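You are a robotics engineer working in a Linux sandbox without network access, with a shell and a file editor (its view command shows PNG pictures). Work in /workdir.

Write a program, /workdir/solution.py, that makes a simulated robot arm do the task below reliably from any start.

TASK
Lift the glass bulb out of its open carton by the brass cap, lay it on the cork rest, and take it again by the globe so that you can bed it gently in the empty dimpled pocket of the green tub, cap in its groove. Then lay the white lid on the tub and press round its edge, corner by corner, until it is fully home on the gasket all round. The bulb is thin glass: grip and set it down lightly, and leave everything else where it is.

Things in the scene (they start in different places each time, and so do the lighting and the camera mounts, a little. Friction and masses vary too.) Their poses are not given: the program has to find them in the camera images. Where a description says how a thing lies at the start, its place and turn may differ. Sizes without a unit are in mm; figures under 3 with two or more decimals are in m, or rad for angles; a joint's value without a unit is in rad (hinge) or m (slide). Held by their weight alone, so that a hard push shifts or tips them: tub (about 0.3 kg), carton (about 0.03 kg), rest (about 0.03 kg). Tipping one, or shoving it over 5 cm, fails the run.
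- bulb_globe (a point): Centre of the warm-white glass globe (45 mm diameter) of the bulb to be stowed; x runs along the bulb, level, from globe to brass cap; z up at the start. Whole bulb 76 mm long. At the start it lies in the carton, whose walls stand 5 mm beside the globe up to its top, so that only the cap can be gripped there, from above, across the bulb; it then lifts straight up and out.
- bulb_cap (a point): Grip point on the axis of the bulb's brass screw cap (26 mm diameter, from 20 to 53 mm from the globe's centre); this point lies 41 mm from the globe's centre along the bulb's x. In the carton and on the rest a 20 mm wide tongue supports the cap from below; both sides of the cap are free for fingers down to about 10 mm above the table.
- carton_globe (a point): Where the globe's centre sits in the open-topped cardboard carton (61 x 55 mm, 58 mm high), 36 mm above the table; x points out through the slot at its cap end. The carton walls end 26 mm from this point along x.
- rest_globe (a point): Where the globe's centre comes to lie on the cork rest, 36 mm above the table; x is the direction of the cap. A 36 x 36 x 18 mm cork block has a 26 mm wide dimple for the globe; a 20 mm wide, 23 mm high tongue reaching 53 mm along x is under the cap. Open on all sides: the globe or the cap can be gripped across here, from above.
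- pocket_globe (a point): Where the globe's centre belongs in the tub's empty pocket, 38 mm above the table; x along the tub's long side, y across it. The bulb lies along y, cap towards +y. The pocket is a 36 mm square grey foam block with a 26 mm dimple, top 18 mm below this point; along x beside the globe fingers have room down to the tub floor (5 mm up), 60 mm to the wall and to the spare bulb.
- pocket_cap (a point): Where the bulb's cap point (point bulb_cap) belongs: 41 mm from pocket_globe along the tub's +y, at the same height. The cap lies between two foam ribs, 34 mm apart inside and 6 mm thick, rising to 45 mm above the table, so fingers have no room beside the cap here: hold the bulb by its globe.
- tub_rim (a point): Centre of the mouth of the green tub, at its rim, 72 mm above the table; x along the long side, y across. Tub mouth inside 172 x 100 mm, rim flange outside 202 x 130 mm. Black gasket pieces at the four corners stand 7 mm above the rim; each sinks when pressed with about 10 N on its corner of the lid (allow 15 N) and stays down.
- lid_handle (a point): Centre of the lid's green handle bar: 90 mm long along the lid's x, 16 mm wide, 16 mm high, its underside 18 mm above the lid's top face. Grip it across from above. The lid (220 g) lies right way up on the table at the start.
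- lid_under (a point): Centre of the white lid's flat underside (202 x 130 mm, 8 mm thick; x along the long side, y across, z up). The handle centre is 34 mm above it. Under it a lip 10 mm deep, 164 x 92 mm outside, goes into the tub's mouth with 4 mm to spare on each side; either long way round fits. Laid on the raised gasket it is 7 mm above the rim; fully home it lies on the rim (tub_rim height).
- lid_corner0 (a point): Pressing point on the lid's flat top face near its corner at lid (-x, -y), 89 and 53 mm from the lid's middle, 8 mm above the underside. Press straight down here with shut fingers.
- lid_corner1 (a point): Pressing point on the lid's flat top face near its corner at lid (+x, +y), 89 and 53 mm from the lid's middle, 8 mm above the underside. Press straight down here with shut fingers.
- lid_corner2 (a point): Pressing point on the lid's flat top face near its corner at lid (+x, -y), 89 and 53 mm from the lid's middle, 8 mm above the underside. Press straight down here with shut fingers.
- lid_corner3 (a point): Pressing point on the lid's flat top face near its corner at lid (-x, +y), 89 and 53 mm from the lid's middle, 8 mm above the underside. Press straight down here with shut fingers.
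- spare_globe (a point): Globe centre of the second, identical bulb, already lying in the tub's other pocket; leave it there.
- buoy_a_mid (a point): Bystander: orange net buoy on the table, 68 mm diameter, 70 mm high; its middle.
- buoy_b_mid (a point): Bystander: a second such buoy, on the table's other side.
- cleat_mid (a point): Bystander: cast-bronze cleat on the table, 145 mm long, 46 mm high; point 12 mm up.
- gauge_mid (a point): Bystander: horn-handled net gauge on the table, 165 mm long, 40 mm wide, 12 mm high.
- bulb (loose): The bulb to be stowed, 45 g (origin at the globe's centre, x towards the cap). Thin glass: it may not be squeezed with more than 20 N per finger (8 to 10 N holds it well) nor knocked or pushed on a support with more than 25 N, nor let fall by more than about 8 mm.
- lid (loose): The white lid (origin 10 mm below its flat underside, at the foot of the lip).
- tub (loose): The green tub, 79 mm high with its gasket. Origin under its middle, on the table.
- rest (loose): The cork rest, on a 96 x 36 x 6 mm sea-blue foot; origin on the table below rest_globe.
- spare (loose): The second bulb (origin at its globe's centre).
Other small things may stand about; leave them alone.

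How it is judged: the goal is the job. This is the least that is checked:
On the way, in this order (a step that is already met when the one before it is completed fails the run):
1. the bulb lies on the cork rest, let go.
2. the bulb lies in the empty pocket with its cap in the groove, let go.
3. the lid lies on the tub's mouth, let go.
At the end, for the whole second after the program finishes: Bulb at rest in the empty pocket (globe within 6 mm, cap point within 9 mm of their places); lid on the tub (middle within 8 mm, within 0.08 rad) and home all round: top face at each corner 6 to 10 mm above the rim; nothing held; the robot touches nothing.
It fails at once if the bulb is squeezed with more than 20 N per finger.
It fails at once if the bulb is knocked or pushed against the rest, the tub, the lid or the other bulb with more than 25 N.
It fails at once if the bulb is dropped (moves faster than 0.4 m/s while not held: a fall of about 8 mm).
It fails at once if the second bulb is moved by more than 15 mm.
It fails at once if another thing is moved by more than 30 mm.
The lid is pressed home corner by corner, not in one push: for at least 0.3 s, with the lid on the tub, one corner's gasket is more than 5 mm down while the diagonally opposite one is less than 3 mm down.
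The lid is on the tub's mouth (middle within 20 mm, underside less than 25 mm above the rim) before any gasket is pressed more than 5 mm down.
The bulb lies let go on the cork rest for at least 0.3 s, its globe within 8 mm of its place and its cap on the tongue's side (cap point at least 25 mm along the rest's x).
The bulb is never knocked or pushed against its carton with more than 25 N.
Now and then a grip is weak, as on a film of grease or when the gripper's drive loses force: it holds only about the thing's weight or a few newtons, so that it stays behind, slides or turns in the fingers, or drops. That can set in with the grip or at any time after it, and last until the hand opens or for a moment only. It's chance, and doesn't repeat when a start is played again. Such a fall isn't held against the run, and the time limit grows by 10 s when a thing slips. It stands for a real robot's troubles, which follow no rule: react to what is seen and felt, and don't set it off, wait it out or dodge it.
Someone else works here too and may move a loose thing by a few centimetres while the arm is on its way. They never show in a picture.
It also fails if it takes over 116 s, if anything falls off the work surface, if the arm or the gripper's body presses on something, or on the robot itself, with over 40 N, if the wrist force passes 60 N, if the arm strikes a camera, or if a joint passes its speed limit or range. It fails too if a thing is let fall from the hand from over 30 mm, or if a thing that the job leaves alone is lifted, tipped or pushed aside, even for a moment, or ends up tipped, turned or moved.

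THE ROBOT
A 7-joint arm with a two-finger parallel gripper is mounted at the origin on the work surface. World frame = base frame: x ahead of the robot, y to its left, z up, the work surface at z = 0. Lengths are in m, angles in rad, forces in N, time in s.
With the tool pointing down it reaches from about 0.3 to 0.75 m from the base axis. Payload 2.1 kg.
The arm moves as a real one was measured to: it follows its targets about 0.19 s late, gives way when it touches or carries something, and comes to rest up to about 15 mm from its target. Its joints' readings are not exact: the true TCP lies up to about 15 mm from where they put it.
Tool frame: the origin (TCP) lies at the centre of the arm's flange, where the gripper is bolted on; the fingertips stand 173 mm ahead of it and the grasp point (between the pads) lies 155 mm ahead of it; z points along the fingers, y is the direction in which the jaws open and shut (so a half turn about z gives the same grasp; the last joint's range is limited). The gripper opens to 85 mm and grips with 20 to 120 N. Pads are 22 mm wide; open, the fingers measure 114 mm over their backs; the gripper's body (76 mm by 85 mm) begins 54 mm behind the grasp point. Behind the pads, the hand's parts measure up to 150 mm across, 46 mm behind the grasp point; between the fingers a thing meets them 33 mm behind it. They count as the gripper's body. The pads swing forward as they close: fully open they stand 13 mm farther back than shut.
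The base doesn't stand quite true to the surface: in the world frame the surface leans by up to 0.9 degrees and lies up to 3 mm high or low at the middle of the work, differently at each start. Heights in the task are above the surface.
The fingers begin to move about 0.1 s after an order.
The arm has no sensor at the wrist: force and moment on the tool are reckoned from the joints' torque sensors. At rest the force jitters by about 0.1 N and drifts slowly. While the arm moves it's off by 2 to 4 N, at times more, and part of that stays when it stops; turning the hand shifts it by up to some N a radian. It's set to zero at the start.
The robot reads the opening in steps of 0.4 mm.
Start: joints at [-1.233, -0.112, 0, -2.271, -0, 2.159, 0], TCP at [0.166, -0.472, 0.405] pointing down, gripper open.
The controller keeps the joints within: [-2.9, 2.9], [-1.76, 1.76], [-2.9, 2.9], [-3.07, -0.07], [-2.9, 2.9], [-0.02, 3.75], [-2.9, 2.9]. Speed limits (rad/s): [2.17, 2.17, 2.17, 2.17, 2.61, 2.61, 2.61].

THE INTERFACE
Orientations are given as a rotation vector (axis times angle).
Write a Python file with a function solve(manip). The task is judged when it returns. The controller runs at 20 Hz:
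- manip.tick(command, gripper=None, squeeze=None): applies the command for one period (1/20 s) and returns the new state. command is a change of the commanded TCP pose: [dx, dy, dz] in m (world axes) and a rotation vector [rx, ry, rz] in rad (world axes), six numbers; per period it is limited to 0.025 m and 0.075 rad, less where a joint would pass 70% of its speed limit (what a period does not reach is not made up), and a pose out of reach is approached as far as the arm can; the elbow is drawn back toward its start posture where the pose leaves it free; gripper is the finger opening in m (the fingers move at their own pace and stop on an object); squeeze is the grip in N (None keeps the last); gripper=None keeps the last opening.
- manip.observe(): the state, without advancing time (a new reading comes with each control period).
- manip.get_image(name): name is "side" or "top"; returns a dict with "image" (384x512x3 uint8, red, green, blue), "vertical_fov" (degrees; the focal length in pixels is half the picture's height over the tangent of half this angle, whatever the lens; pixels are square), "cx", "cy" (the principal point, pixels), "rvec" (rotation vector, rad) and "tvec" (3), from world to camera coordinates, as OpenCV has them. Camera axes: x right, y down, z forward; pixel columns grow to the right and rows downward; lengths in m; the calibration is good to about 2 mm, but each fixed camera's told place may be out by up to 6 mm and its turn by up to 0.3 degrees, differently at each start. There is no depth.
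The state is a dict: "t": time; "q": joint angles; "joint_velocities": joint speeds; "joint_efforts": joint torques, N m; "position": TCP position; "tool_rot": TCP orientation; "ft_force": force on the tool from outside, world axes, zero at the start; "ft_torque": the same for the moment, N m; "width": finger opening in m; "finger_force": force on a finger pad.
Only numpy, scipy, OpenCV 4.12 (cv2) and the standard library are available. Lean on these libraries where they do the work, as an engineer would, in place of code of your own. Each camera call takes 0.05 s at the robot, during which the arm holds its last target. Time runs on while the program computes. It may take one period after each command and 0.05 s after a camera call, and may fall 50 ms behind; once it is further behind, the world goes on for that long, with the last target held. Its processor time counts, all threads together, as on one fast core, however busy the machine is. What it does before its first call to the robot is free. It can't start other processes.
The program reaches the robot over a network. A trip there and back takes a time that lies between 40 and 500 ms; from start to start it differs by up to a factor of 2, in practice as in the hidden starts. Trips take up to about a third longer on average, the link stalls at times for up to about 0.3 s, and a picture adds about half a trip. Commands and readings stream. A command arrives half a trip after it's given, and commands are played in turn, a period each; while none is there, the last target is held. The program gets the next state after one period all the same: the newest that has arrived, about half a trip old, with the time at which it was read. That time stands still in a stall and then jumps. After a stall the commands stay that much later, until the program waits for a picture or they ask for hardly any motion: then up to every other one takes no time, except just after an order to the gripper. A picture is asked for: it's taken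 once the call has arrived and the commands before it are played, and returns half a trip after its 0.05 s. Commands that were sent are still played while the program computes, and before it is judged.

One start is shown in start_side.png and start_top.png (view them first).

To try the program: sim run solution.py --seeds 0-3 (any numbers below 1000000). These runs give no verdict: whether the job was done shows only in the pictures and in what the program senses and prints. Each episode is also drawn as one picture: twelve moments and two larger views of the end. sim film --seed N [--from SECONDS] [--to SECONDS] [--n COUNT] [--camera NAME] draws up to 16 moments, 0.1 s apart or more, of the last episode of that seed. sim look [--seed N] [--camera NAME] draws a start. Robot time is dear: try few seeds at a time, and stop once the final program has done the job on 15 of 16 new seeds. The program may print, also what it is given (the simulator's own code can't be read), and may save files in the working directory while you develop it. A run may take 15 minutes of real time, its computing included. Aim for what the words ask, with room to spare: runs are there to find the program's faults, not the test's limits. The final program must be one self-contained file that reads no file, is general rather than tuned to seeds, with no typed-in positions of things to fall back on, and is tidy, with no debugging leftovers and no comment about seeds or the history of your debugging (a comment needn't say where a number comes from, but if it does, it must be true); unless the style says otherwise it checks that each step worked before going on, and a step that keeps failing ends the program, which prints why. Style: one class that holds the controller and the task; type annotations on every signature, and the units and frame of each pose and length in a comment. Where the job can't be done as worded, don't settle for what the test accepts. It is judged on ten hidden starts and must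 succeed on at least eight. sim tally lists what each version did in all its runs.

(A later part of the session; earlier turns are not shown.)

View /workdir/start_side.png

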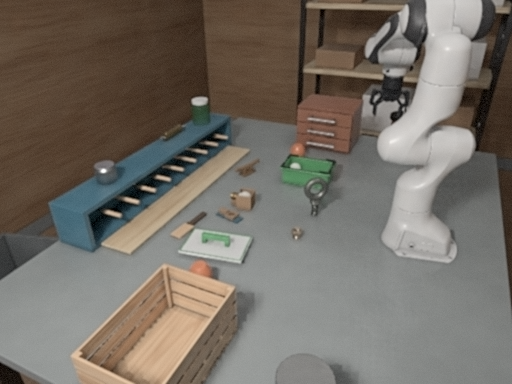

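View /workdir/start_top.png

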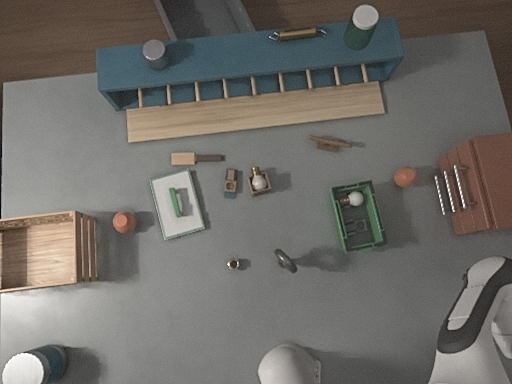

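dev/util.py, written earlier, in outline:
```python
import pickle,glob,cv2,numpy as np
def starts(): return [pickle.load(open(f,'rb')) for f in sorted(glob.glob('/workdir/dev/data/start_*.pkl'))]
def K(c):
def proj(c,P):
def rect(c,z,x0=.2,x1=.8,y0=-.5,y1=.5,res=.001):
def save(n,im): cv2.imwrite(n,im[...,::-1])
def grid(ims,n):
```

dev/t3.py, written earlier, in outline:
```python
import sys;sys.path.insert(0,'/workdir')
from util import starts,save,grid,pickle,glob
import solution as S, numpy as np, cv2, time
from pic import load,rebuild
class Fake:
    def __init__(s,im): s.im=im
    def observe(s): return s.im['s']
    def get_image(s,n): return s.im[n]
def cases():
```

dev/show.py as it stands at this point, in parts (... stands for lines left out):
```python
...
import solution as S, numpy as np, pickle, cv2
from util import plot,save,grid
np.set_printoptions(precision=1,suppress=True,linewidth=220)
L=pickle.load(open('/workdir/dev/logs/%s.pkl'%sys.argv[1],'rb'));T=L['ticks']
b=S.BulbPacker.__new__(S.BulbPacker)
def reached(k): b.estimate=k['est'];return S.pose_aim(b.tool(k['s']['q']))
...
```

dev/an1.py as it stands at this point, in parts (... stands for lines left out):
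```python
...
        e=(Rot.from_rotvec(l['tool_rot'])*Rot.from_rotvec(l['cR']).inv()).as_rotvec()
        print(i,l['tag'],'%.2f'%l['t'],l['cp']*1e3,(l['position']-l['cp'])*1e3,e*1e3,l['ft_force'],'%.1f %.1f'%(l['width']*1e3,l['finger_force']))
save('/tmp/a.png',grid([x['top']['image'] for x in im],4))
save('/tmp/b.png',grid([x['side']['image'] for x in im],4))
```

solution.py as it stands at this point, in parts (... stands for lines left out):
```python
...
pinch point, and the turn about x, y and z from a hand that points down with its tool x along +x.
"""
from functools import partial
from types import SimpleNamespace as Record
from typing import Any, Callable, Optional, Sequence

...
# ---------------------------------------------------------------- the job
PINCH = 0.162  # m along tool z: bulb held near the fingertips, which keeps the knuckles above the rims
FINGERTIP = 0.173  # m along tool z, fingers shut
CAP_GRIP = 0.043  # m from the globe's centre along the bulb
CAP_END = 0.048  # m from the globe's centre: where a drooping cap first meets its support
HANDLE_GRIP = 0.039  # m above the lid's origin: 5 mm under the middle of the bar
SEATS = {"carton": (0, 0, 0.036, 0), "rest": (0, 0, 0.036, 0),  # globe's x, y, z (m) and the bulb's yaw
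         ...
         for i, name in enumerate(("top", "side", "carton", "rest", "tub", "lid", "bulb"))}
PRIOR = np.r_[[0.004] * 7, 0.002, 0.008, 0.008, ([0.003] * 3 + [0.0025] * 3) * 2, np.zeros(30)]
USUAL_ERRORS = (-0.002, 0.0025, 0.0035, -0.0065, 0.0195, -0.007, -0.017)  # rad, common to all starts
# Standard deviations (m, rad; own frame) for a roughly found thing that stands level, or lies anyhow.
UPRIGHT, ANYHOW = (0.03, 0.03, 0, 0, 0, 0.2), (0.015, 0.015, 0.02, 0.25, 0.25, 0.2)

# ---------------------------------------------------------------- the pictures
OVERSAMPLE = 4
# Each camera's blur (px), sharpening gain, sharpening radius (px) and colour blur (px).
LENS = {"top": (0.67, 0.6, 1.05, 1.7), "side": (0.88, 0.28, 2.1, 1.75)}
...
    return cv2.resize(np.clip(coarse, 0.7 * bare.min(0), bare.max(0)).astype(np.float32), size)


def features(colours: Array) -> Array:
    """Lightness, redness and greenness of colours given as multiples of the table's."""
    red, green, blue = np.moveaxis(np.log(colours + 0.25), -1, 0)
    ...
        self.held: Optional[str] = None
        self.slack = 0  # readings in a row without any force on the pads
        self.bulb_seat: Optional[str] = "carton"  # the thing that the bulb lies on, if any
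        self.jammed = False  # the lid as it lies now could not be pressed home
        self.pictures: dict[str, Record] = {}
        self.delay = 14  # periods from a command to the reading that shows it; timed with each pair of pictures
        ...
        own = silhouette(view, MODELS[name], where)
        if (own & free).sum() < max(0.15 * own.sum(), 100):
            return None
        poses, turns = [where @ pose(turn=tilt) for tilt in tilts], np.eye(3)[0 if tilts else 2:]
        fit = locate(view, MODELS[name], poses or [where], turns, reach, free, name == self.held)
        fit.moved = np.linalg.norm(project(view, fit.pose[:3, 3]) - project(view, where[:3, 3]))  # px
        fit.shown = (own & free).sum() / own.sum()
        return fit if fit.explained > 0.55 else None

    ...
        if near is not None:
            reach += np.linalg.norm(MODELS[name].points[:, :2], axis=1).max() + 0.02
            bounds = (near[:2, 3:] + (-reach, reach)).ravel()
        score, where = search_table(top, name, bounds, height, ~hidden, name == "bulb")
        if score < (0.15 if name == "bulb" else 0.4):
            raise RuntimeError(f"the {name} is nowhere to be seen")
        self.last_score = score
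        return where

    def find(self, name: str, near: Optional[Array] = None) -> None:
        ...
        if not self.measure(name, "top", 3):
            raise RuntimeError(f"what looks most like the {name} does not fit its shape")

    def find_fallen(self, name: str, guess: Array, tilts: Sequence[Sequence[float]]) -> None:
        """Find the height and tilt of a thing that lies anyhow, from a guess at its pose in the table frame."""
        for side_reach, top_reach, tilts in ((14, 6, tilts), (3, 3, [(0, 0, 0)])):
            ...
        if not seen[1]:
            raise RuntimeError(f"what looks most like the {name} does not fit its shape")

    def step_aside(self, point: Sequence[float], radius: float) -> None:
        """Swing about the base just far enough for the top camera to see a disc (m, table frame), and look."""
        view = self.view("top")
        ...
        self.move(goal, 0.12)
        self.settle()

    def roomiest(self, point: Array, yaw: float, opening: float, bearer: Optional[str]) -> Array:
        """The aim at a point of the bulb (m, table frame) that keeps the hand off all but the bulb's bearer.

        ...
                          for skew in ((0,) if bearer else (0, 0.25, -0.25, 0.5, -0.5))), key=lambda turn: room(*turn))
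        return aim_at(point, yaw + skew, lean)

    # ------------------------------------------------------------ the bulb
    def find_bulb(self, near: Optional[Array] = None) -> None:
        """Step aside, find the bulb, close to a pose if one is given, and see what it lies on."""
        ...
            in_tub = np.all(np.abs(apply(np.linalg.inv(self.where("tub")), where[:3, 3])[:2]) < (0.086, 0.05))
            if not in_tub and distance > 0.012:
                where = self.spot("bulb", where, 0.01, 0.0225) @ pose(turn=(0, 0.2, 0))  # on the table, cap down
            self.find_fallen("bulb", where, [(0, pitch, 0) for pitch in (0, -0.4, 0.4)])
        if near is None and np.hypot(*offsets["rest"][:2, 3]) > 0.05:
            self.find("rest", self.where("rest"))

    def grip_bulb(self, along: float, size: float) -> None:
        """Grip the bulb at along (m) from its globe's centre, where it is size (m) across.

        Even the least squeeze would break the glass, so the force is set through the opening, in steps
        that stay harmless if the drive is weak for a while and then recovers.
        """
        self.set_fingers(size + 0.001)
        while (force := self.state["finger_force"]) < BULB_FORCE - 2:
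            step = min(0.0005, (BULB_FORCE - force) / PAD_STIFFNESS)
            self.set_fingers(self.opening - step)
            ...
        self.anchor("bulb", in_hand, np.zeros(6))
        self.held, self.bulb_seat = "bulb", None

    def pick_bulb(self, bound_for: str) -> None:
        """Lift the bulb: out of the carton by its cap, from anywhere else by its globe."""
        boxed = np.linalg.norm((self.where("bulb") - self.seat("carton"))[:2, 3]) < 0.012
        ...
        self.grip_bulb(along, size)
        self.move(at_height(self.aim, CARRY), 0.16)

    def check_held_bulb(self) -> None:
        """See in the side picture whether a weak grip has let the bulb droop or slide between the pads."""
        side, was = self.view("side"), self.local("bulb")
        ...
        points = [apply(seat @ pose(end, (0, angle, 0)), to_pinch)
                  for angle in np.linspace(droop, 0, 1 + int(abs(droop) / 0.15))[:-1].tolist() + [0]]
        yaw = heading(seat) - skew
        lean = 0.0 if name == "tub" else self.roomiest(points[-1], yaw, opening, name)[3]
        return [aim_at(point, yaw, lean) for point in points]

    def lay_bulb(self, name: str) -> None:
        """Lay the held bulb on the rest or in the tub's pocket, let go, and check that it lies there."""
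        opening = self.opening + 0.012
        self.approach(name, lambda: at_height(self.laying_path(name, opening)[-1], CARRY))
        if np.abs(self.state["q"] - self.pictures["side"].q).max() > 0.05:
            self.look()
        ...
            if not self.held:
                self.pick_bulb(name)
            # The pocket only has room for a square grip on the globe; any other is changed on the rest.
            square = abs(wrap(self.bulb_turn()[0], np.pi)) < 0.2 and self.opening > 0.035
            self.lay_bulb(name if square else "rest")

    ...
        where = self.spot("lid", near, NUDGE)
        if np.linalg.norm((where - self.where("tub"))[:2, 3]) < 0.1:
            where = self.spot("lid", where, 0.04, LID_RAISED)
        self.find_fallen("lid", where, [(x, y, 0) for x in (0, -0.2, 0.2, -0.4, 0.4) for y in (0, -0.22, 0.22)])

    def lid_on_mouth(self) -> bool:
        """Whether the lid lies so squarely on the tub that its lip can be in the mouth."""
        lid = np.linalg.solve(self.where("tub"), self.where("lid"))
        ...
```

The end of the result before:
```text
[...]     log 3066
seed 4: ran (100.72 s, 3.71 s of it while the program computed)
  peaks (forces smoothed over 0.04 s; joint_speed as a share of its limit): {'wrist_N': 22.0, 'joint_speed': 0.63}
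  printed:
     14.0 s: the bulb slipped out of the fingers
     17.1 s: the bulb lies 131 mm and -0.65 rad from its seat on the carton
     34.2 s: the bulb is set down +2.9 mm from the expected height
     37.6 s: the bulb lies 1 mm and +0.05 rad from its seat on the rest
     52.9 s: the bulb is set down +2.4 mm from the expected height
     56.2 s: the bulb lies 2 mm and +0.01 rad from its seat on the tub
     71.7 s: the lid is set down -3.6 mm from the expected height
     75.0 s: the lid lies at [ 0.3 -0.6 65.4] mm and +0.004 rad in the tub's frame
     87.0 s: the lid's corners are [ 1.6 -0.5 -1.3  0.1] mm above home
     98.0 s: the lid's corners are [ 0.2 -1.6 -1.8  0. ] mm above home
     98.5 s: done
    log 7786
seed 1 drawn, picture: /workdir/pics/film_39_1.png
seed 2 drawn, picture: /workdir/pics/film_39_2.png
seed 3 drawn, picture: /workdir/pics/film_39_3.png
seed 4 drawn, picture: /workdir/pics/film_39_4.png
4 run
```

```bash
cd /workdir/dev; export OMP_NUM_THREADS=1; for n in 9268 2761 3066 7786; do cp logs/$n.pkl logs/c_$n.pkl; done; python - <<'EOF'
import pickle,cv2,numpy as np
from util import save,grid
ims=[]
for n,t in(('9268',17),('2761',62),('3066',41.5),('7786',16.5)):
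    L=pickle.load(open('logs/%s.pkl'%n,'rb'));P=L['pics'];i=min(range(0,len(P),2),key=lambda i:abs(P[i]['s']['t']-t))
    ims+=[cv2.resize(P[i]['shot']['image'][110:280,130:400],None,fx=1.8,fy=1.8,interpolation=cv2.INTER_CUBIC),cv2.resize(P[i+1]['shot']['image'][110:280,120:390],None,fx=1.8,fy=1.8,interpolation=cv2.INTER_CUBIC)]
save('/tmp/b.png',grid(ims,4))
EOF
python show.py 9268 | cut -c1-130 | sed -n 26,100p; python show.py 3066 | cut -c1-130 | sed -n 28,120p | grep -v "move<\|settle<\|wait<"; python pic.py 9268,7786 bulb 16 45
```

View /tmp/b.png

View /tmp/a.png

```text
14.3 say the bulb slipped out of the fingers
14.7    let_go<back_off<run [463.9 -73.6 140. ] e[-0.7  1.7  0.1  4.4] w41.3 f0.0
15.0    move<back_off<run [463.9 -73.6 150. ] e[ -0.8   1.7 -10.    4.4] w41.7 f0.0
16.7    move<step_aside<find_bulb [ 339.3 -394.1  150. ] e[21.9 10.7 -1.9 42.9] w41.7 f0.0
17.0    wait<look<step_aside [ 339.3 -394.1  150. ] e[-1.9 -2.5 -0.9 -8. ] w41.7 f0.0
17.7 spot tub [534. 292.   0.] 0.22 score 0.80
17.7 sight tub top 0.80 0.88 mv0.1 sh1.00
17.7 spot bulb [516. -69.  36.] 0.00 score 0.69
17.7 sight bulb top 0.80 0.94 mv1.2 sh1.00
17.7 say the bulb lies 88 mm and +0.68 rad from its seat on the carton
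17.7 spot bulb [517. -72.  22.] 0.00 score 0.75
17.7 sight bulb side 0.55 0.65 mv20.5 sh0.79
17.7 learn False
17.7 sight bulb top 0.81 0.95 mv0.2 sh1.00
17.7 sight bulb side 0.48 0.98 mv0.4 sh0.80
17.7 sight bulb top 0.66 0.95 mv1.2 sh1.00
17.7 spot rest [375. -80.   0.] 0.00 score 0.82
17.7 sight rest top 0.82 0.85 mv0.3 sh1.00
20.0    move<approach<pick_bulb [517.1 -71.5 140. ] e[  0.1 -22.6  -0.3  -7.5] w61.9 f0.0
20.2    wait<look<approach [517.1 -71.5 140. ] e[ 1.1  4.5 -0.6  4.6] w61.9 f0.0
20.9 sight bulb top None
20.9 sight bulb side 0.55 0.93 mv0.7 sh0.93
22.0    move<descend<pick_bulb [517.2 -71.6  67.8] e[-0.4 -0.7 29.7  0.3] w61.9 f0.0
23.5    settle<descend<pick_bulb [517.2 -71.6  67.8] e[ 1.1 -0.3  1.2 -0.3] w61.9 f0.0
24.3    move<descend<pick_bulb [517.2 -71.6  22.8] e[-0.9 -0.6 17.5 -1.4] w61.9 f0.0
24.6    settle<descend<pick_bulb [517.2 -71.6  22.8] e[-1.  -0.4 -0.1 -1. ] w61.9 f0.0
27.6    set_fingers<grip_bulb<pick_bulb [517.2 -71.6  22.8] e[ 1.2 -0.4  1.1 -1.8] w44.1 f9.6
28.9    move<pick_bulb<bring_bulb [517.2 -71.6 140. ] e[  0.5  -0.3 -12.6  -2. ] w44.1 f9.6
29.7    move<approach<lay_bulb [376.2 -80.5 140. ] e[ 35.5  -1.1  -3.4 -90. ] w44.1 f9.6
30.0    wait<look<approach [376.2 -80.5 140. ] e[-2.  -0.1  0.  -2.6] w44.1 f9.6
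30.6 sight rest top None
30.6 sight rest side 0.85 0.87 mv0.1 sh1.00
30.6 check_held_bulb bulb side 4 4 #0
33.6    move<lay_bulb<bring_bulb [378.9 -80.5  52.4] e[ 2.6  1.1  6.6 -1.3] w44.1 f9.6
33.9    move<lower<lay_bulb [376.  -80.6  51.7] e[ 2.6  1.   1.2 -1.2] w44.1 f9.6
34.3    settle<lower<lay_bulb [376.  -80.6  51.7] e[ 0.1  0.9  0.1 -1.5] w44.1 f9.6
35.7 say the bulb is set down +2.4 mm from the expected height
35.8    lower<lay_bulb<bring_bulb [376.  -80.6  39. ] e[ 1.8  0.4  0.1 -0.6] w44.1 f9.8
36.2    let_go<lay_bulb<bring_bulb [376.  -80.6  39. ] e[ 1.3  0.4  1.5 -0.6] w55.5 f0.0
38.2    move<step_aside<find_bulb [ 423.2 -302.1  140. ] e[-0.1 28.3  1.4 43.7] w55.9 f0.0
38.5    wait<look<step_aside [ 423.2 -302.1  140. ] e[-1.4 -3.  -1.9 -3.5] w55.9 f0.0
39.2 spot bulb [380. -81.  36.] 0.22 score 0.62
39.2 sight bulb top 0.85 0.95 mv0.9 sh1.00
39.2 say the bulb lies 1 mm and +0.32 rad from its seat on the rest
39.2 sight bulb side 0.80 0.94 mv0.7 sh1.00
39.2 sight bulb top 0.69 0.92 mv2.5 sh1.00
39.2 sight bulb side 0.81 0.92 mv0.3 sh1.00
39.2 sight bulb top 0.85 0.95 mv1.7 sh1.00
39.2 say the bulb does not lie properly on the rest
40.0    let_go<back_off<run [ 423.4 -302.2  139.9] e[ 1.7  1.3 -0.6  3.5] w68.0 f0.0
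40.3    move<back_off<run [ 423.4 -302.2  150. ] e[  1.9   1.2 -10.2   3.2] w68.0 f0.0
41.1    move<step_aside<find_bulb [ 339.3 -394.1  150. ] e[ 42.3  39.7   0.9 111.3] w68.0 f0.0
41.3    wait<look<step_aside [ 339.3 -394.1  150. ] e[-0.7 -1.8  0.9  1.5] w68.0 f0.0
42.1 spot tub [533. 292.   0.] 0.22 score 0.79
42.1 sight tub top 0.79 0.88 mv0.2 sh1.00
42.1 spot bulb [380. -80.  36.] 0.22 score 0.63
42.1 sight bulb top 0.85 0.95 mv1.1 sh1.00
42.1 say the bulb lies 1 mm and +0.33 rad from its seat on the rest
42.1 sight bulb side 0.79 0.94 mv0.9 sh1.00
42.1 learn False
42.1 sight bulb top 0.86 0.95 mv1.3 sh1.00
42.1 sight bulb side 0.74 0.94 mv1.0 sh1.00
42.1 sight bulb top 0.85 0.95 mv1.0 sh1.00
44.3    move<approach<pick_bulb [377.1 -81.3 140. ] e[ 26.  -19.9  -2.  -59.7] w61.9 f0.0
44.6    wait<look<approach [377.1 -81.3 140. ] e[-1.1  2.  -0.6  1.4] w61.9 f0.0
45.3 sight bulb top None
45.3 sight bulb side 0.71 0.94 mv0.3 sh1.00
46.3    move<descend<pick_bulb [377.  -81.8  83.6] e[ 0.4 -1.  34.3 -4. ] w61.9 f0.0
47.1    settle<descend<pick_bulb [377.  -81.8  83.6] e[-0.3  0.  -2.   3. ] w61.9 f0.0
47.8    move<descend<pick_bulb [377.  -81.8  38.6] e[ 0.6 -0.5 17.5  2.5] w61.9 f0.0
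48.6    settle<descend<pick_bulb [377.  -81.8  38.6] e[-0.8 -0.1  0.5  3.5] w61.9 f0.0
51.6    set_fingers<grip_bulb<pick_bulb [377.  -81.8  38.6] e[ 1.9 -0.3  1.6  2.6] w44.1 f9.6
52.7    move<pick_bulb<bring_bulb [377.  -81.8 140. ] e[  1.3  -0.3 -12.8  -0.5] w44.1 f9.5
53.3    move<approach<lay_bulb [377.5 -81.3 140. ] e[  0.5  -0.4   2.8 139.5] w44.1 f9.5
53.6    wait<look<approach [377.5 -81.3 140. ] e[1.  1.3 2.4 5.2] w44.1 f9.5
14.3 sight rest side 0.32 0.87 mv6.6 sh0.37
16.3 spot rest [528. 116.   0.] -0.22 score 0.77
16.3 sight rest top 0.77 0.72 mv0.3 sh1.00
16.3 sight rest side None
16.3 say on a second look the rest is 24 mm from where it was
18.4 sight rest top None
18.4 sight rest side None
20.5 spot rest [527. 116.   0.] -0.22 score 0.76
20.5 sight rest top 0.76 0.73 mv0.1 sh1.00
20.5 sight rest side None
20.5 say on a second look the rest is 0 mm from where it was
22.6 check_held_bulb bulb side 117 117 #0
25.9 say the bulb is set down +1.7 mm from the expected height
26.0    lower<lay_bulb<bring_bulb [569.8 104.6  38.5] e[0.6 0.5 0.9 1.7] w25.6 f8.2
26.4    let_go<lay_bulb<bring_bulb [569.8 104.6  38.5] e[0.6 0.6 2.3 1.5] w36.3 f0.0
29.1 spot bulb [528. 116.  36.] -0.22 score 1.00
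29.1 sight bulb top 0.75 0.97 mv0.4 sh1.00
29.1 say the bulb lies 1 mm and +0.02 rad from its seat on the rest
29.1 sight bulb top 0.75 0.97 mv0.3 sh1.00
31.0 sight bulb top None
31.0 sight bulb side 0.80 0.99 mv0.8 sh0.64
37.1    set_fingers<grip_bulb<pick_bulb [527.4 117.2  36. ] e[ 1.3  0.4  1.3 -1.6] w44.1 f9.6
39.5 say the bulb slipped out of the fingers
39.8    let_go<back_off<run [528.2 190.2 140. ] e[-0.8  1.8  0.6 14. ] w59.8 f0.0
42.1 spot tub [549. 253.   0.] 0.00 score 0.79
42.1 sight tub top 0.79 0.92 mv0.2 sh1.00
42.1 say the bulb is nowhere to be seen
42.8    let_go<back_off<run [384.1 350.5 149.5] e[ 1.4 -2.3  0.6 -4.2] w71.2 f0.0
44.2 spot tub [548. 254.   0.] 0.00 score 0.79
44.2 sight tub top 0.79 0.92 mv0.2 sh1.00
44.2 say the bulb is nowhere to be seen
44.9    let_go<back_off<run [383.9 350.6 149.6] e[ 1.3 -1.8  0.2 -4.4] w82.2 f0.0
46.4 spot tub [548. 254.   0.] 0.00 score 0.79
46.4 sight tub top 0.79 0.92 mv0.2 sh1.00
46.4 say the bulb is nowhere to be seen
46.4 say giving up: bedding the bulb in the tub failed 4 times, lastly for the reason above
6 [ -3.7   0.2   4.8  -5.6  18.3  -7.5 -17.3   0.8   0.8  -4.4  -1.    0.1   2.3  -0.   -1.    1.3   3.1  -2.7   2.2  -1.9   0.3
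```

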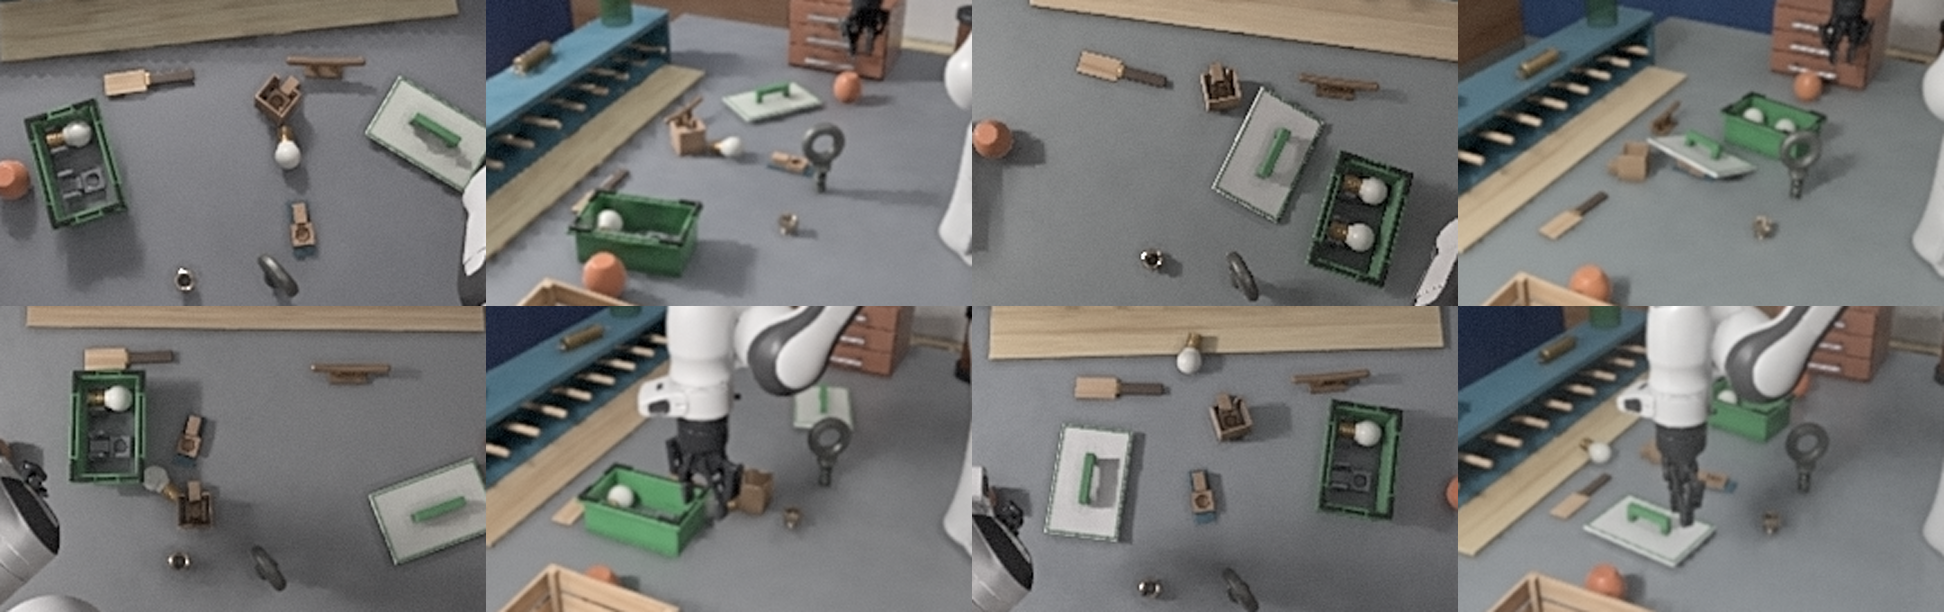

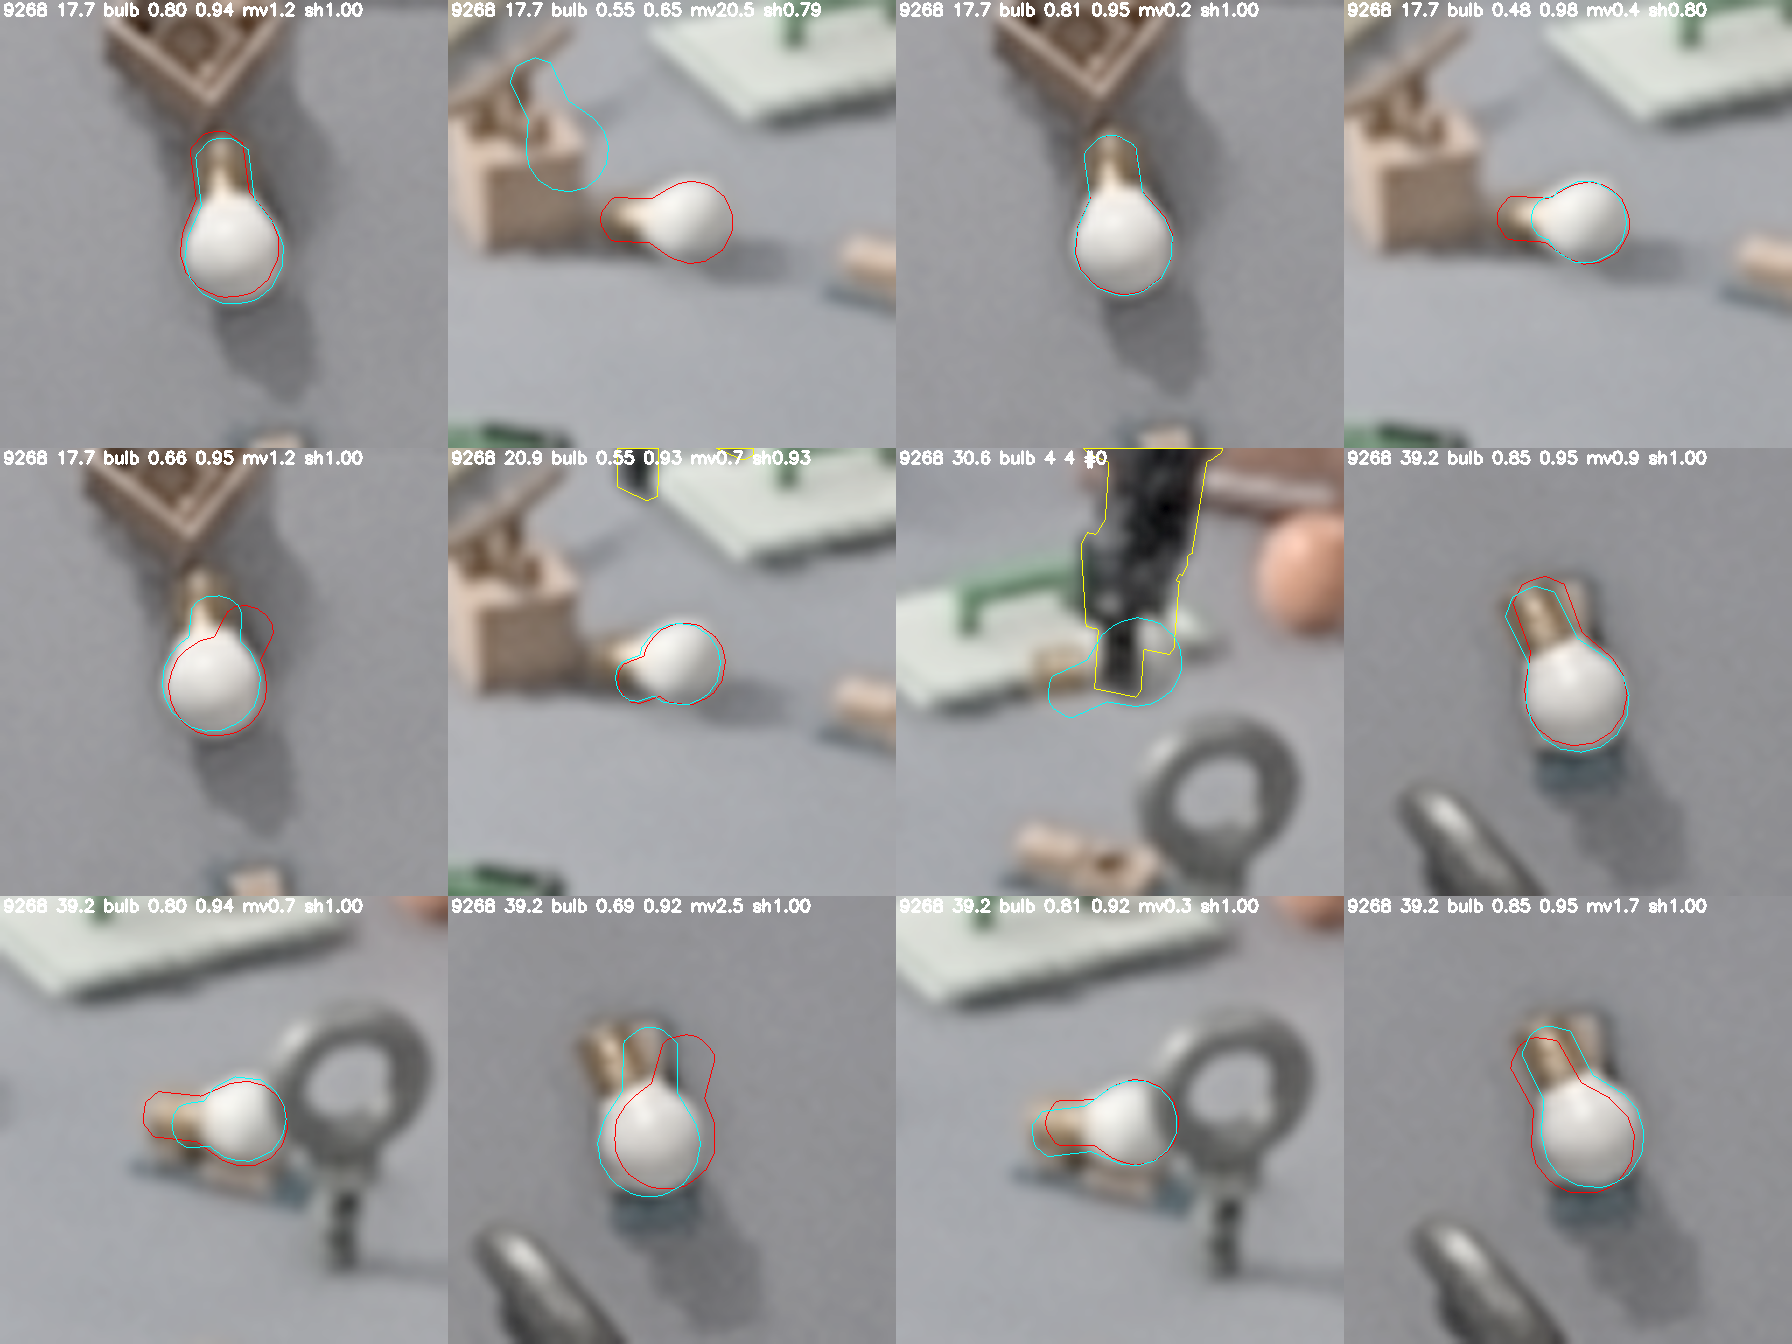

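```bash
cd /workdir/dev; export OMP_NUM_THREADS=1; cat > t8.py <<'EOF'
from t3 import *
D=[]
for n in('c_9268','c_3066','c_7786','c_2761','b_2761','b_7786'):
    L=load(n);seen=set()
    for t,k,v,snap in L['ev']:
        if k=='say' and('from its seat' in v[0] or 'bulb is nowhere' in v[0]) and snap['npics'] not in seen:
            seen.add(snap['npics']);D.append((n+' %.0f '%t+v[0][-6:],rebuild(L,snap)))
for n,b in pickle.load(open('cases_ok.pkl','rb'))[:6]: D.append((n,b))
for n,b in D:
    top=b.view('top');hid=b.arm_pixels(top,top.q)|S.silhouette(top,S.MODELS['bulb'],b.where('tub')@S.level(*S.SPARE,np.pi/2))|S.silhouette(top,S.MODELS['lid'],b.where('lid'))
    top.plate=np.where(S.silhouette(top,S.MODELS['bulb'],b.seat('carton'))[...,None],top.tone,top.first);o=n
    for new in(False,True):
        s,w=S.search_table(top,'bulb',S.WORK_AREA,.03,~hid,new);s2,w2=S.search_table(top,'bulb',S.WORK_AREA,.03,~hid&~S.silhouette(top,S.MODELS['bulb'],w),new)
        o+=' | %.2f %s next %.2f %s'%(s,(w[:2,3]*1e3).round(),s2,(w2[:2,3]*1e3).round())
    print(o)
EOF
python t8.py
```

```text
c_9268 18 carton | 0.81 [517. -72.] next 0.78 [ 684. -208.] | 0.73 [516. -72.] next 0.27 [435. -77.]
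c_9268 39 e rest | 0.85 [380. -80.] next 0.78 [ 701. -180.] | 0.63 [380. -81.] next 0.18 [447. -73.]
c_9268 42 e rest | 0.85 [380. -80.] next 0.78 [ 701. -180.] | 0.65 [380. -81.] next 0.21 [448. -73.]
c_9268 61 e rest | 0.83 [380. -81.] next 0.78 [ 701. -184.] | 0.63 [380. -84.] next 0.17 [448. -76.]
c_9268 80 he tub | 0.78 [ 376. -120.] next 0.78 [ 684. -208.] | 0.75 [516. 277.] next 0.38 [440. -73.]
c_3066 29 e rest | 0.78 [ 697. -146.] next 0.78 [ 697. -180.] | 1.00 [529. 120.] next 0.00 [557. 256.]
c_3066 42 e seen | 0.82 [461. 169.] next 0.78 [ 683. -127.] | 0.10 [463. 172.] next 0.00 [456. 392.]
c_3066 44 e seen | 0.83 [460. 169.] next 0.78 [ 683. -127.] | 0.10 [463. 172.] next 0.00 [405. 403.]
c_3066 46 e seen | 0.82 [460. 169.] next 0.78 [ 683. -127.] | 0.09 [460. 172.] next 0.00 [ 394. -258.]
c_7786 17 carton | 0.77 [460.  72.] next 0.77 [ 706. -157.] | 0.46 [731.  53.] next 0.00 [467. 255.]
c_7786 38 e rest | 0.83 [472.  36.] next 0.77 [ 706. -154.] | 0.54 [472.  36.] next 0.00 [673.   0.]
c_7786 56 he tub | 0.77 [470.  71.] next 0.76 [ 500. -252.] | 0.90 [ 500. -253.] next 0.00 [ 337. -339.]
c_2761 28 e rest | 0.83 [516.  -8.] next 0.78 [ 682. -200.] | 1.04 [513.  -8.] next 0.01 [505.  -0.]
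c_2761 49 he tub | 0.79 [ 681. -201.] next 0.79 [ 700. -140.] | 0.88 [ 404. -217.] next 0.00 [446. 289.]
b_2761 27 e rest | 0.83 [516.  -5.] next 0.78 [ 682. -200.] | 1.04 [513.  -8.] next 0.00 [688.  86.]
b_2761 48 he tub | 0.77 [ 404. -216.] next 0.79 [ 681. -201.] | 0.88 [ 404. -219.] next -0.01 [688.  84.]
b_7786 22 e rest | 0.79 [472.  40.] next 0.76 [ 706. -154.] | 0.60 [472.  36.] next 0.02 [673.   0.]
b_7786 41 he tub | 0.77 [ 501. -252.] next 0.77 [460.  71.] | 0.92 [ 501. -253.] next 0.00 [ 335. -339.]
0 | 0.78 [ 412. -112.] next 0.78 [ 697. -176.] | 0.57 [597. -64.] next 0.00 [ 509. -349.]
1 | 0.77 [609. 116.] next 0.78 [ 690. -127.] | 0.53 [512.   0.] next 0.00 [444. 267.]
2 | 0.77 [496.  36.] next 0.78 [ 686. -200.] | 0.49 [641.  56.] next 0.01 [644.  59.]
3 | 0.78 [ 687. -127.] next 0.78 [ 664. -152.] | 0.38 [416. 104.] next 0.00 [416. 104.]
4 | 0.77 [456.  72.] next 0.77 [ 703. -152.] | 0.40 [617. -20.] next 0.00 [477. 234.]
5 | 0.76 [700.  96.] next 0.75 [661.  27.] | 0.59 [585.   3.] next -0.00 [584.   4.]
```

```bash
cd /workdir && python - <<'EOF'
s=open('solution.py').read()
def rep(a,b,n=1):
    global s
    assert s.count(a)>=1,a
    s=s.replace(a,b,n)
def between(a,b,new):
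    global s
    i=s.index(a);j=s.index(b,i) if b else len(s);s=s[:i]+new+s[j:]
rep('''def features(''','''def shaded_tone(view: Record) -> Array:
    """The table's tone, darkened where the picture shows broad shadows."""
    light = cv2.medianBlur(np.uint8(np.clip(100 * view.image.sum(2) / view.tone.sum(2), 55, 100)), 31)
    return view.tone * np.float32(light[..., None] / 100)


def features(''')
rep('''        score, where = search_table(top, name, bounds, height, ~hidden, name == "bulb")
''','''        score, where = search_table(top, name, bounds, height, ~hidden, name == "bulb")
        if name == "bulb" and score < 0.5:
            top.tone = shaded_tone(top)
            score, where = max((score, where), search_table(top, name, bounds, height, ~hidden, True), key=itemgetter(0))
''')
rep("from types import","from operator import itemgetter\nfrom types import")
rep('''        poses, turns = [where @ pose(turn=tilt) for tilt in tilts], np.eye(3)[0 if tilts else 2:]
''','''        poses, turns = [where @ pose(turn=tilt) for tilt in tilts], np.eye(3)[0 if tilts else 2:]
        if name == "bulb":  # it is too small and round to show a turn towards the camera
            turns = (view.frame @ where)[2:3, :3]
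''')
between("    def find_fallen(","    def step_aside(","")
rep('''            self.find_fallen("bulb", where, [(0, pitch, 0) for pitch in (0, -0.4, 0.4)])
''','''            self.anchor("bulb", lambda _: where, (0.01, 0.01, 0.008, 0, 0.1, 0.2))
            if not self.measure("bulb", "top", 3):
                raise RuntimeError("what looks most like the bulb does not fit its shape")
            self.measure("bulb", "side", 4)
''')
between('        self.find_fallen("lid"',"    def lid_on_mouth",'''        leanings = [(x, y, 0) for x in (0, -0.2, 0.2, -0.4, 0.4) for y in (0, -0.22, 0.22)]
        for side_reach, top_reach, tilts in ((14, 6, leanings), (3, 3, leanings[:1])):
            self.anchor("lid", lambda _: where, (0.015, 0.015, 0.02, 0.25, 0.25, 0.2))
            self.measure("lid", "side", side_reach, tilts)
            seen, where = self.measure("lid", "top", top_reach, tilts), self.where("lid")
        if not seen:
            raise RuntimeError("what looks most like the lid does not fit its shape")

''')
between("# Standard deviations (m, rad; own frame) for a roughly","\n# ---------------------------------------------------------------- the pictures",'''UPRIGHT = (0.03, 0.03, 0, 0, 0, 0.2)  # m and rad, own frame: doubt about a level thing that is roughly found
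''')
between("    def roomiest(","    # ------------------------------------------------------------ the bulb",'''    def roomiest(self, point: Array, yaw: float, opening: float, bearer: Optional[str],
                 skews: Sequence[float] = (0,)) -> tuple[float, Array]:
        """The room (m) and the aim at a point of the bulb (m, table frame) that best keep the hand off other things.

        The hand leans if it must, or turns from the yaw by one of the skews (rad). The bulb's bearer does not count.
        """
        hand = skin(model(hand_faces(opening)))
        things = cKDTree(np.vstack([apply(self.where(name), SKINS[name]) for name in SKINS if name != bearer]))
        plenty, choices = 0.01, []  # m
        for skew, lean in product(skews, (0, 0.12, -0.12, 0.24, -0.24, 0.36, -0.36)):
            aim = aim_at(point, yaw + skew, lean)
            points = apply(aim_pose(aim), hand)
            points = points[points[:, 2] < 0.1]
            room = min(things.query(points, distance_upper_bound=plenty)[0].min(initial=plenty),
                       points[:, 2].min(initial=1) - 0.004)
            choices.append((room - 0.004 * abs(lean) - 0.006 * abs(skew), room, aim))
            if choices[0][1] >= plenty:
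                break
        return max(choices, key=itemgetter(0))[1:]

''')
rep("from operator import","from itertools import product\nfrom operator import")
between("    def pick_bulb(","    def check_held_bulb",'''    def choose_grip(self, bound_for: str) -> tuple[Record, Array]:
        """The grip and the aim for the bulb: by the cap in the carton, by the globe elsewhere if there is room."""
        bulb, seat = self.seat("carton") if self.bulb_seat == "carton" else self.where("bulb"), self.seat(bound_for)
        boxed = np.linalg.norm((bulb - self.seat("carton"))[:2, 3]) < 0.012
        flip = min((0, np.pi), key=lambda turn: max(abs(off_radial(bulb[:3, 3], heading(bulb) + turn)),
                                                    abs(off_radial(seat[:3, 3], heading(seat) + turn))))
        choices = []
        for grip in [BY_CAP] if boxed else [BY_GLOBE] if self.bulb_seat else [BY_GLOBE, BY_CAP]:
            point = np.maximum(apply(bulb, (grip.along, 0, 0)), (-np.inf, -np.inf, 0.018))  # tips off the table
            skews = (0, 0.25, -0.25, 0.5, -0.5) if grip is BY_GLOBE and not self.bulb_seat else (0,)
            room, aim = self.roomiest(point, heading(bulb) + flip, grip.opening, "carton" if boxed else self.bulb_seat, skews)
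            choices.append((min(room, 0.004), grip, aim))
        room, grip, aim = max(choices, key=itemgetter(0))
        if room < 0.001 and not self.bulb_seat:
            raise RuntimeError("there is no room for the fingers beside the bulb")
        return grip, aim

    def pick_bulb(self, bound_for: str) -> None:
        """Lift the bulb from wherever it lies."""
        self.opening = self.choose_grip(bound_for)[0].opening
        self.approach("carton" if self.bulb_seat == "carton" else "bulb",
                      lambda: at_height(self.choose_grip(bound_for)[1], CARRY))
        self.grip, aim = self.choose_grip(bound_for)
        self.opening = self.grip.opening
        self.descend(aim)
        if self.bulb_seat == "carton":
            self.anchor("bulb", lambda estimate: self.seat("carton", estimate), np.zeros(6))
        self.grip_bulb()
        self.move(at_height(self.aim, CARRY), 0.16)

''')
rep('''    def grip_bulb(self, along: float, size: float) -> None:
        """Grip the bulb at along (m) from its globe's centre, where it is size (m) across.
''','''    def grip_bulb(self) -> None:
        """Close the fingers on the bulb.
''')
rep("        self.set_fingers(size + 0.001)\n","        along, size = self.grip.along, self.grip.size\n        self.set_fingers(size + 0.0007)\n")
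rep("CAP_GRIP = 0.043  # m from the globe's centre along the bulb\n",'''# Grips on the bulb (m): distance along it from the globe's centre, its size there, and the opening to come with.
BY_CAP, BY_GLOBE = Record(along=0.043, size=0.026, opening=0.042), Record(along=0.0, size=0.045, opening=0.059)
''')
rep("        self.jammed = False  #","        self.grip = BY_CAP  # how the bulb is or was last held\n        self.jammed = False  #")
rep("self.roomiest(points[-1], yaw, opening, name)[3]","self.roomiest(points[-1], yaw, opening, name)[1][3]")
rep("and self.opening > 0.035","and self.grip is BY_GLOBE")
rep("opening = self.opening + 0.012\n","opening = self.grip.size + 0.011\n")
open('solution.py','w').write(s)
EOF
cd dev; cat > t8.py <<'EOF'
from t3 import *
for n in('c_9268','c_3066','c_7786','c_2761'):
    L=load(n);seen=set()
    for t,k,v,snap in L['ev']:
        if k=='say' and('from its seat' in v[0] or 'bulb is nowhere' in v[0]) and snap['npics'] not in seen:
            seen.add(snap['npics']);b=rebuild(L,snap);b.step_aside=lambda *a:None;t0=time.process_time();print(n,end=' ')
            sp=b.spot;sc=[]
            def spot(*a): r=sp(*a);sc.append(round(b.last_score,2));return r
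            b.spot=spot;b.find_bulb();W=b.where('bulb');print('    ',sc,W[:3,3]*1e3,'yaw %.2f pitch %.2f'%(S.heading(W),-W[2,0]),b.bulb_seat,'%.2fs'%(time.process_time()-t0),end=' ')
            ro=b.roomiest;rs=[]
            def roomiest(*a): r=ro(*a);rs.append(round(r[0]*1e3,1));return r
            b.roomiest=roomiest;t0=time.process_time()
            try: g,a=b.choose_grip('rest');print(g.size,a,rs,'%.2fs'%(time.process_time()-t0))
            except RuntimeError as e: print(e,rs)
EOF
OMP_NUM_THREADS=1 python t8.py
```

```text
c_9268  17.7 s: the bulb lies 88 mm and +0.67 rad from its seat on the carton
     [0.79, 0.69, 0.75, 0.82] [517.29 -72.16  22.67] yaw -0.01 pitch 0.29 None 0.76s 0.045 [ 0.52 -0.07  0.02  0.    0.   -0.01] [np.float64(10.0), np.float64(5.0)] 0.05s
c_9268  39.2 s: the bulb lies 1 mm and +0.33 rad from its seat on the rest
     [0.79, 0.61] [376.77 -81.01  39.07] yaw 0.34 pitch 0.08 None 0.57s 0.045 [ 0.38 -0.08  0.04  0.    0.    0.34] [np.float64(10.0), np.float64(9.8)] 0.04s
c_9268  42.1 s: the bulb lies 1 mm and +0.33 rad from its seat on the rest
     [0.79, 0.63] [376.96 -81.19  38.69] yaw 0.34 pitch -0.02 None 0.55s 0.045 [ 0.38 -0.08  0.04  0.    0.    0.34] [np.float64(10.0), np.float64(10.0)] 0.04s
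c_9268  61.1 s: the bulb lies 3 mm and +0.06 rad from its seat on the rest
     [0.79, 0.62] [377.75 -83.41  36.  ] yaw 0.03 pitch -0.00 rest 0.44s 0.045 [ 0.38 -0.08  0.04  0.    0.    0.03] [np.float64(10.0)] 0.02s
c_9268  79.6 s: the bulb lies 3 mm and -0.08 rad from its seat on the tub
     [0.72, 0.74, 0.82] [512.32 274.06  38.  ] yaw 1.75 pitch -0.00 tub 0.49s 0.045 [0.51 0.27 0.04 0.   0.   1.75] [np.float64(10.0)] 0.02s
c_3066 
Traceback (most recent call last):
  File "/workdir/dev/t8.py", line 9, in <module>
    b.spot=spot;b.find_bulb();W=b.where('bulb');print('    ',sc,W[:3,3]*1e3,'yaw %.2f pitch %.2f'%(S.heading(W),-W[2,0]),b.bulb_seat,'%.2fs'%(time.process_time()-t0),end=' ')
                ~~~~~~~~~~~^^
  File "/workdir/solution.py", line 1070, in find_bulb
    self.find("tub", self.where("tub"))
    ~~~~~~~~~^^^^^^^^^^^^^^^^^^^^^^^^^^
  File "/workdir/solution.py", line 858, in find
    where = self.spot(name, near, NUDGE)
  File "/workdir/dev/t8.py", line 8, in spot
    def spot(*a): r=sp(*a);sc.append(round(b.last_score,2));return r
                    ~~^^^^
  File "/workdir/solution.py", line 852, in spot
    raise RuntimeError(f"the {name} is nowhere to be seen")
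RuntimeError: the tub is nowhere to be seen
```

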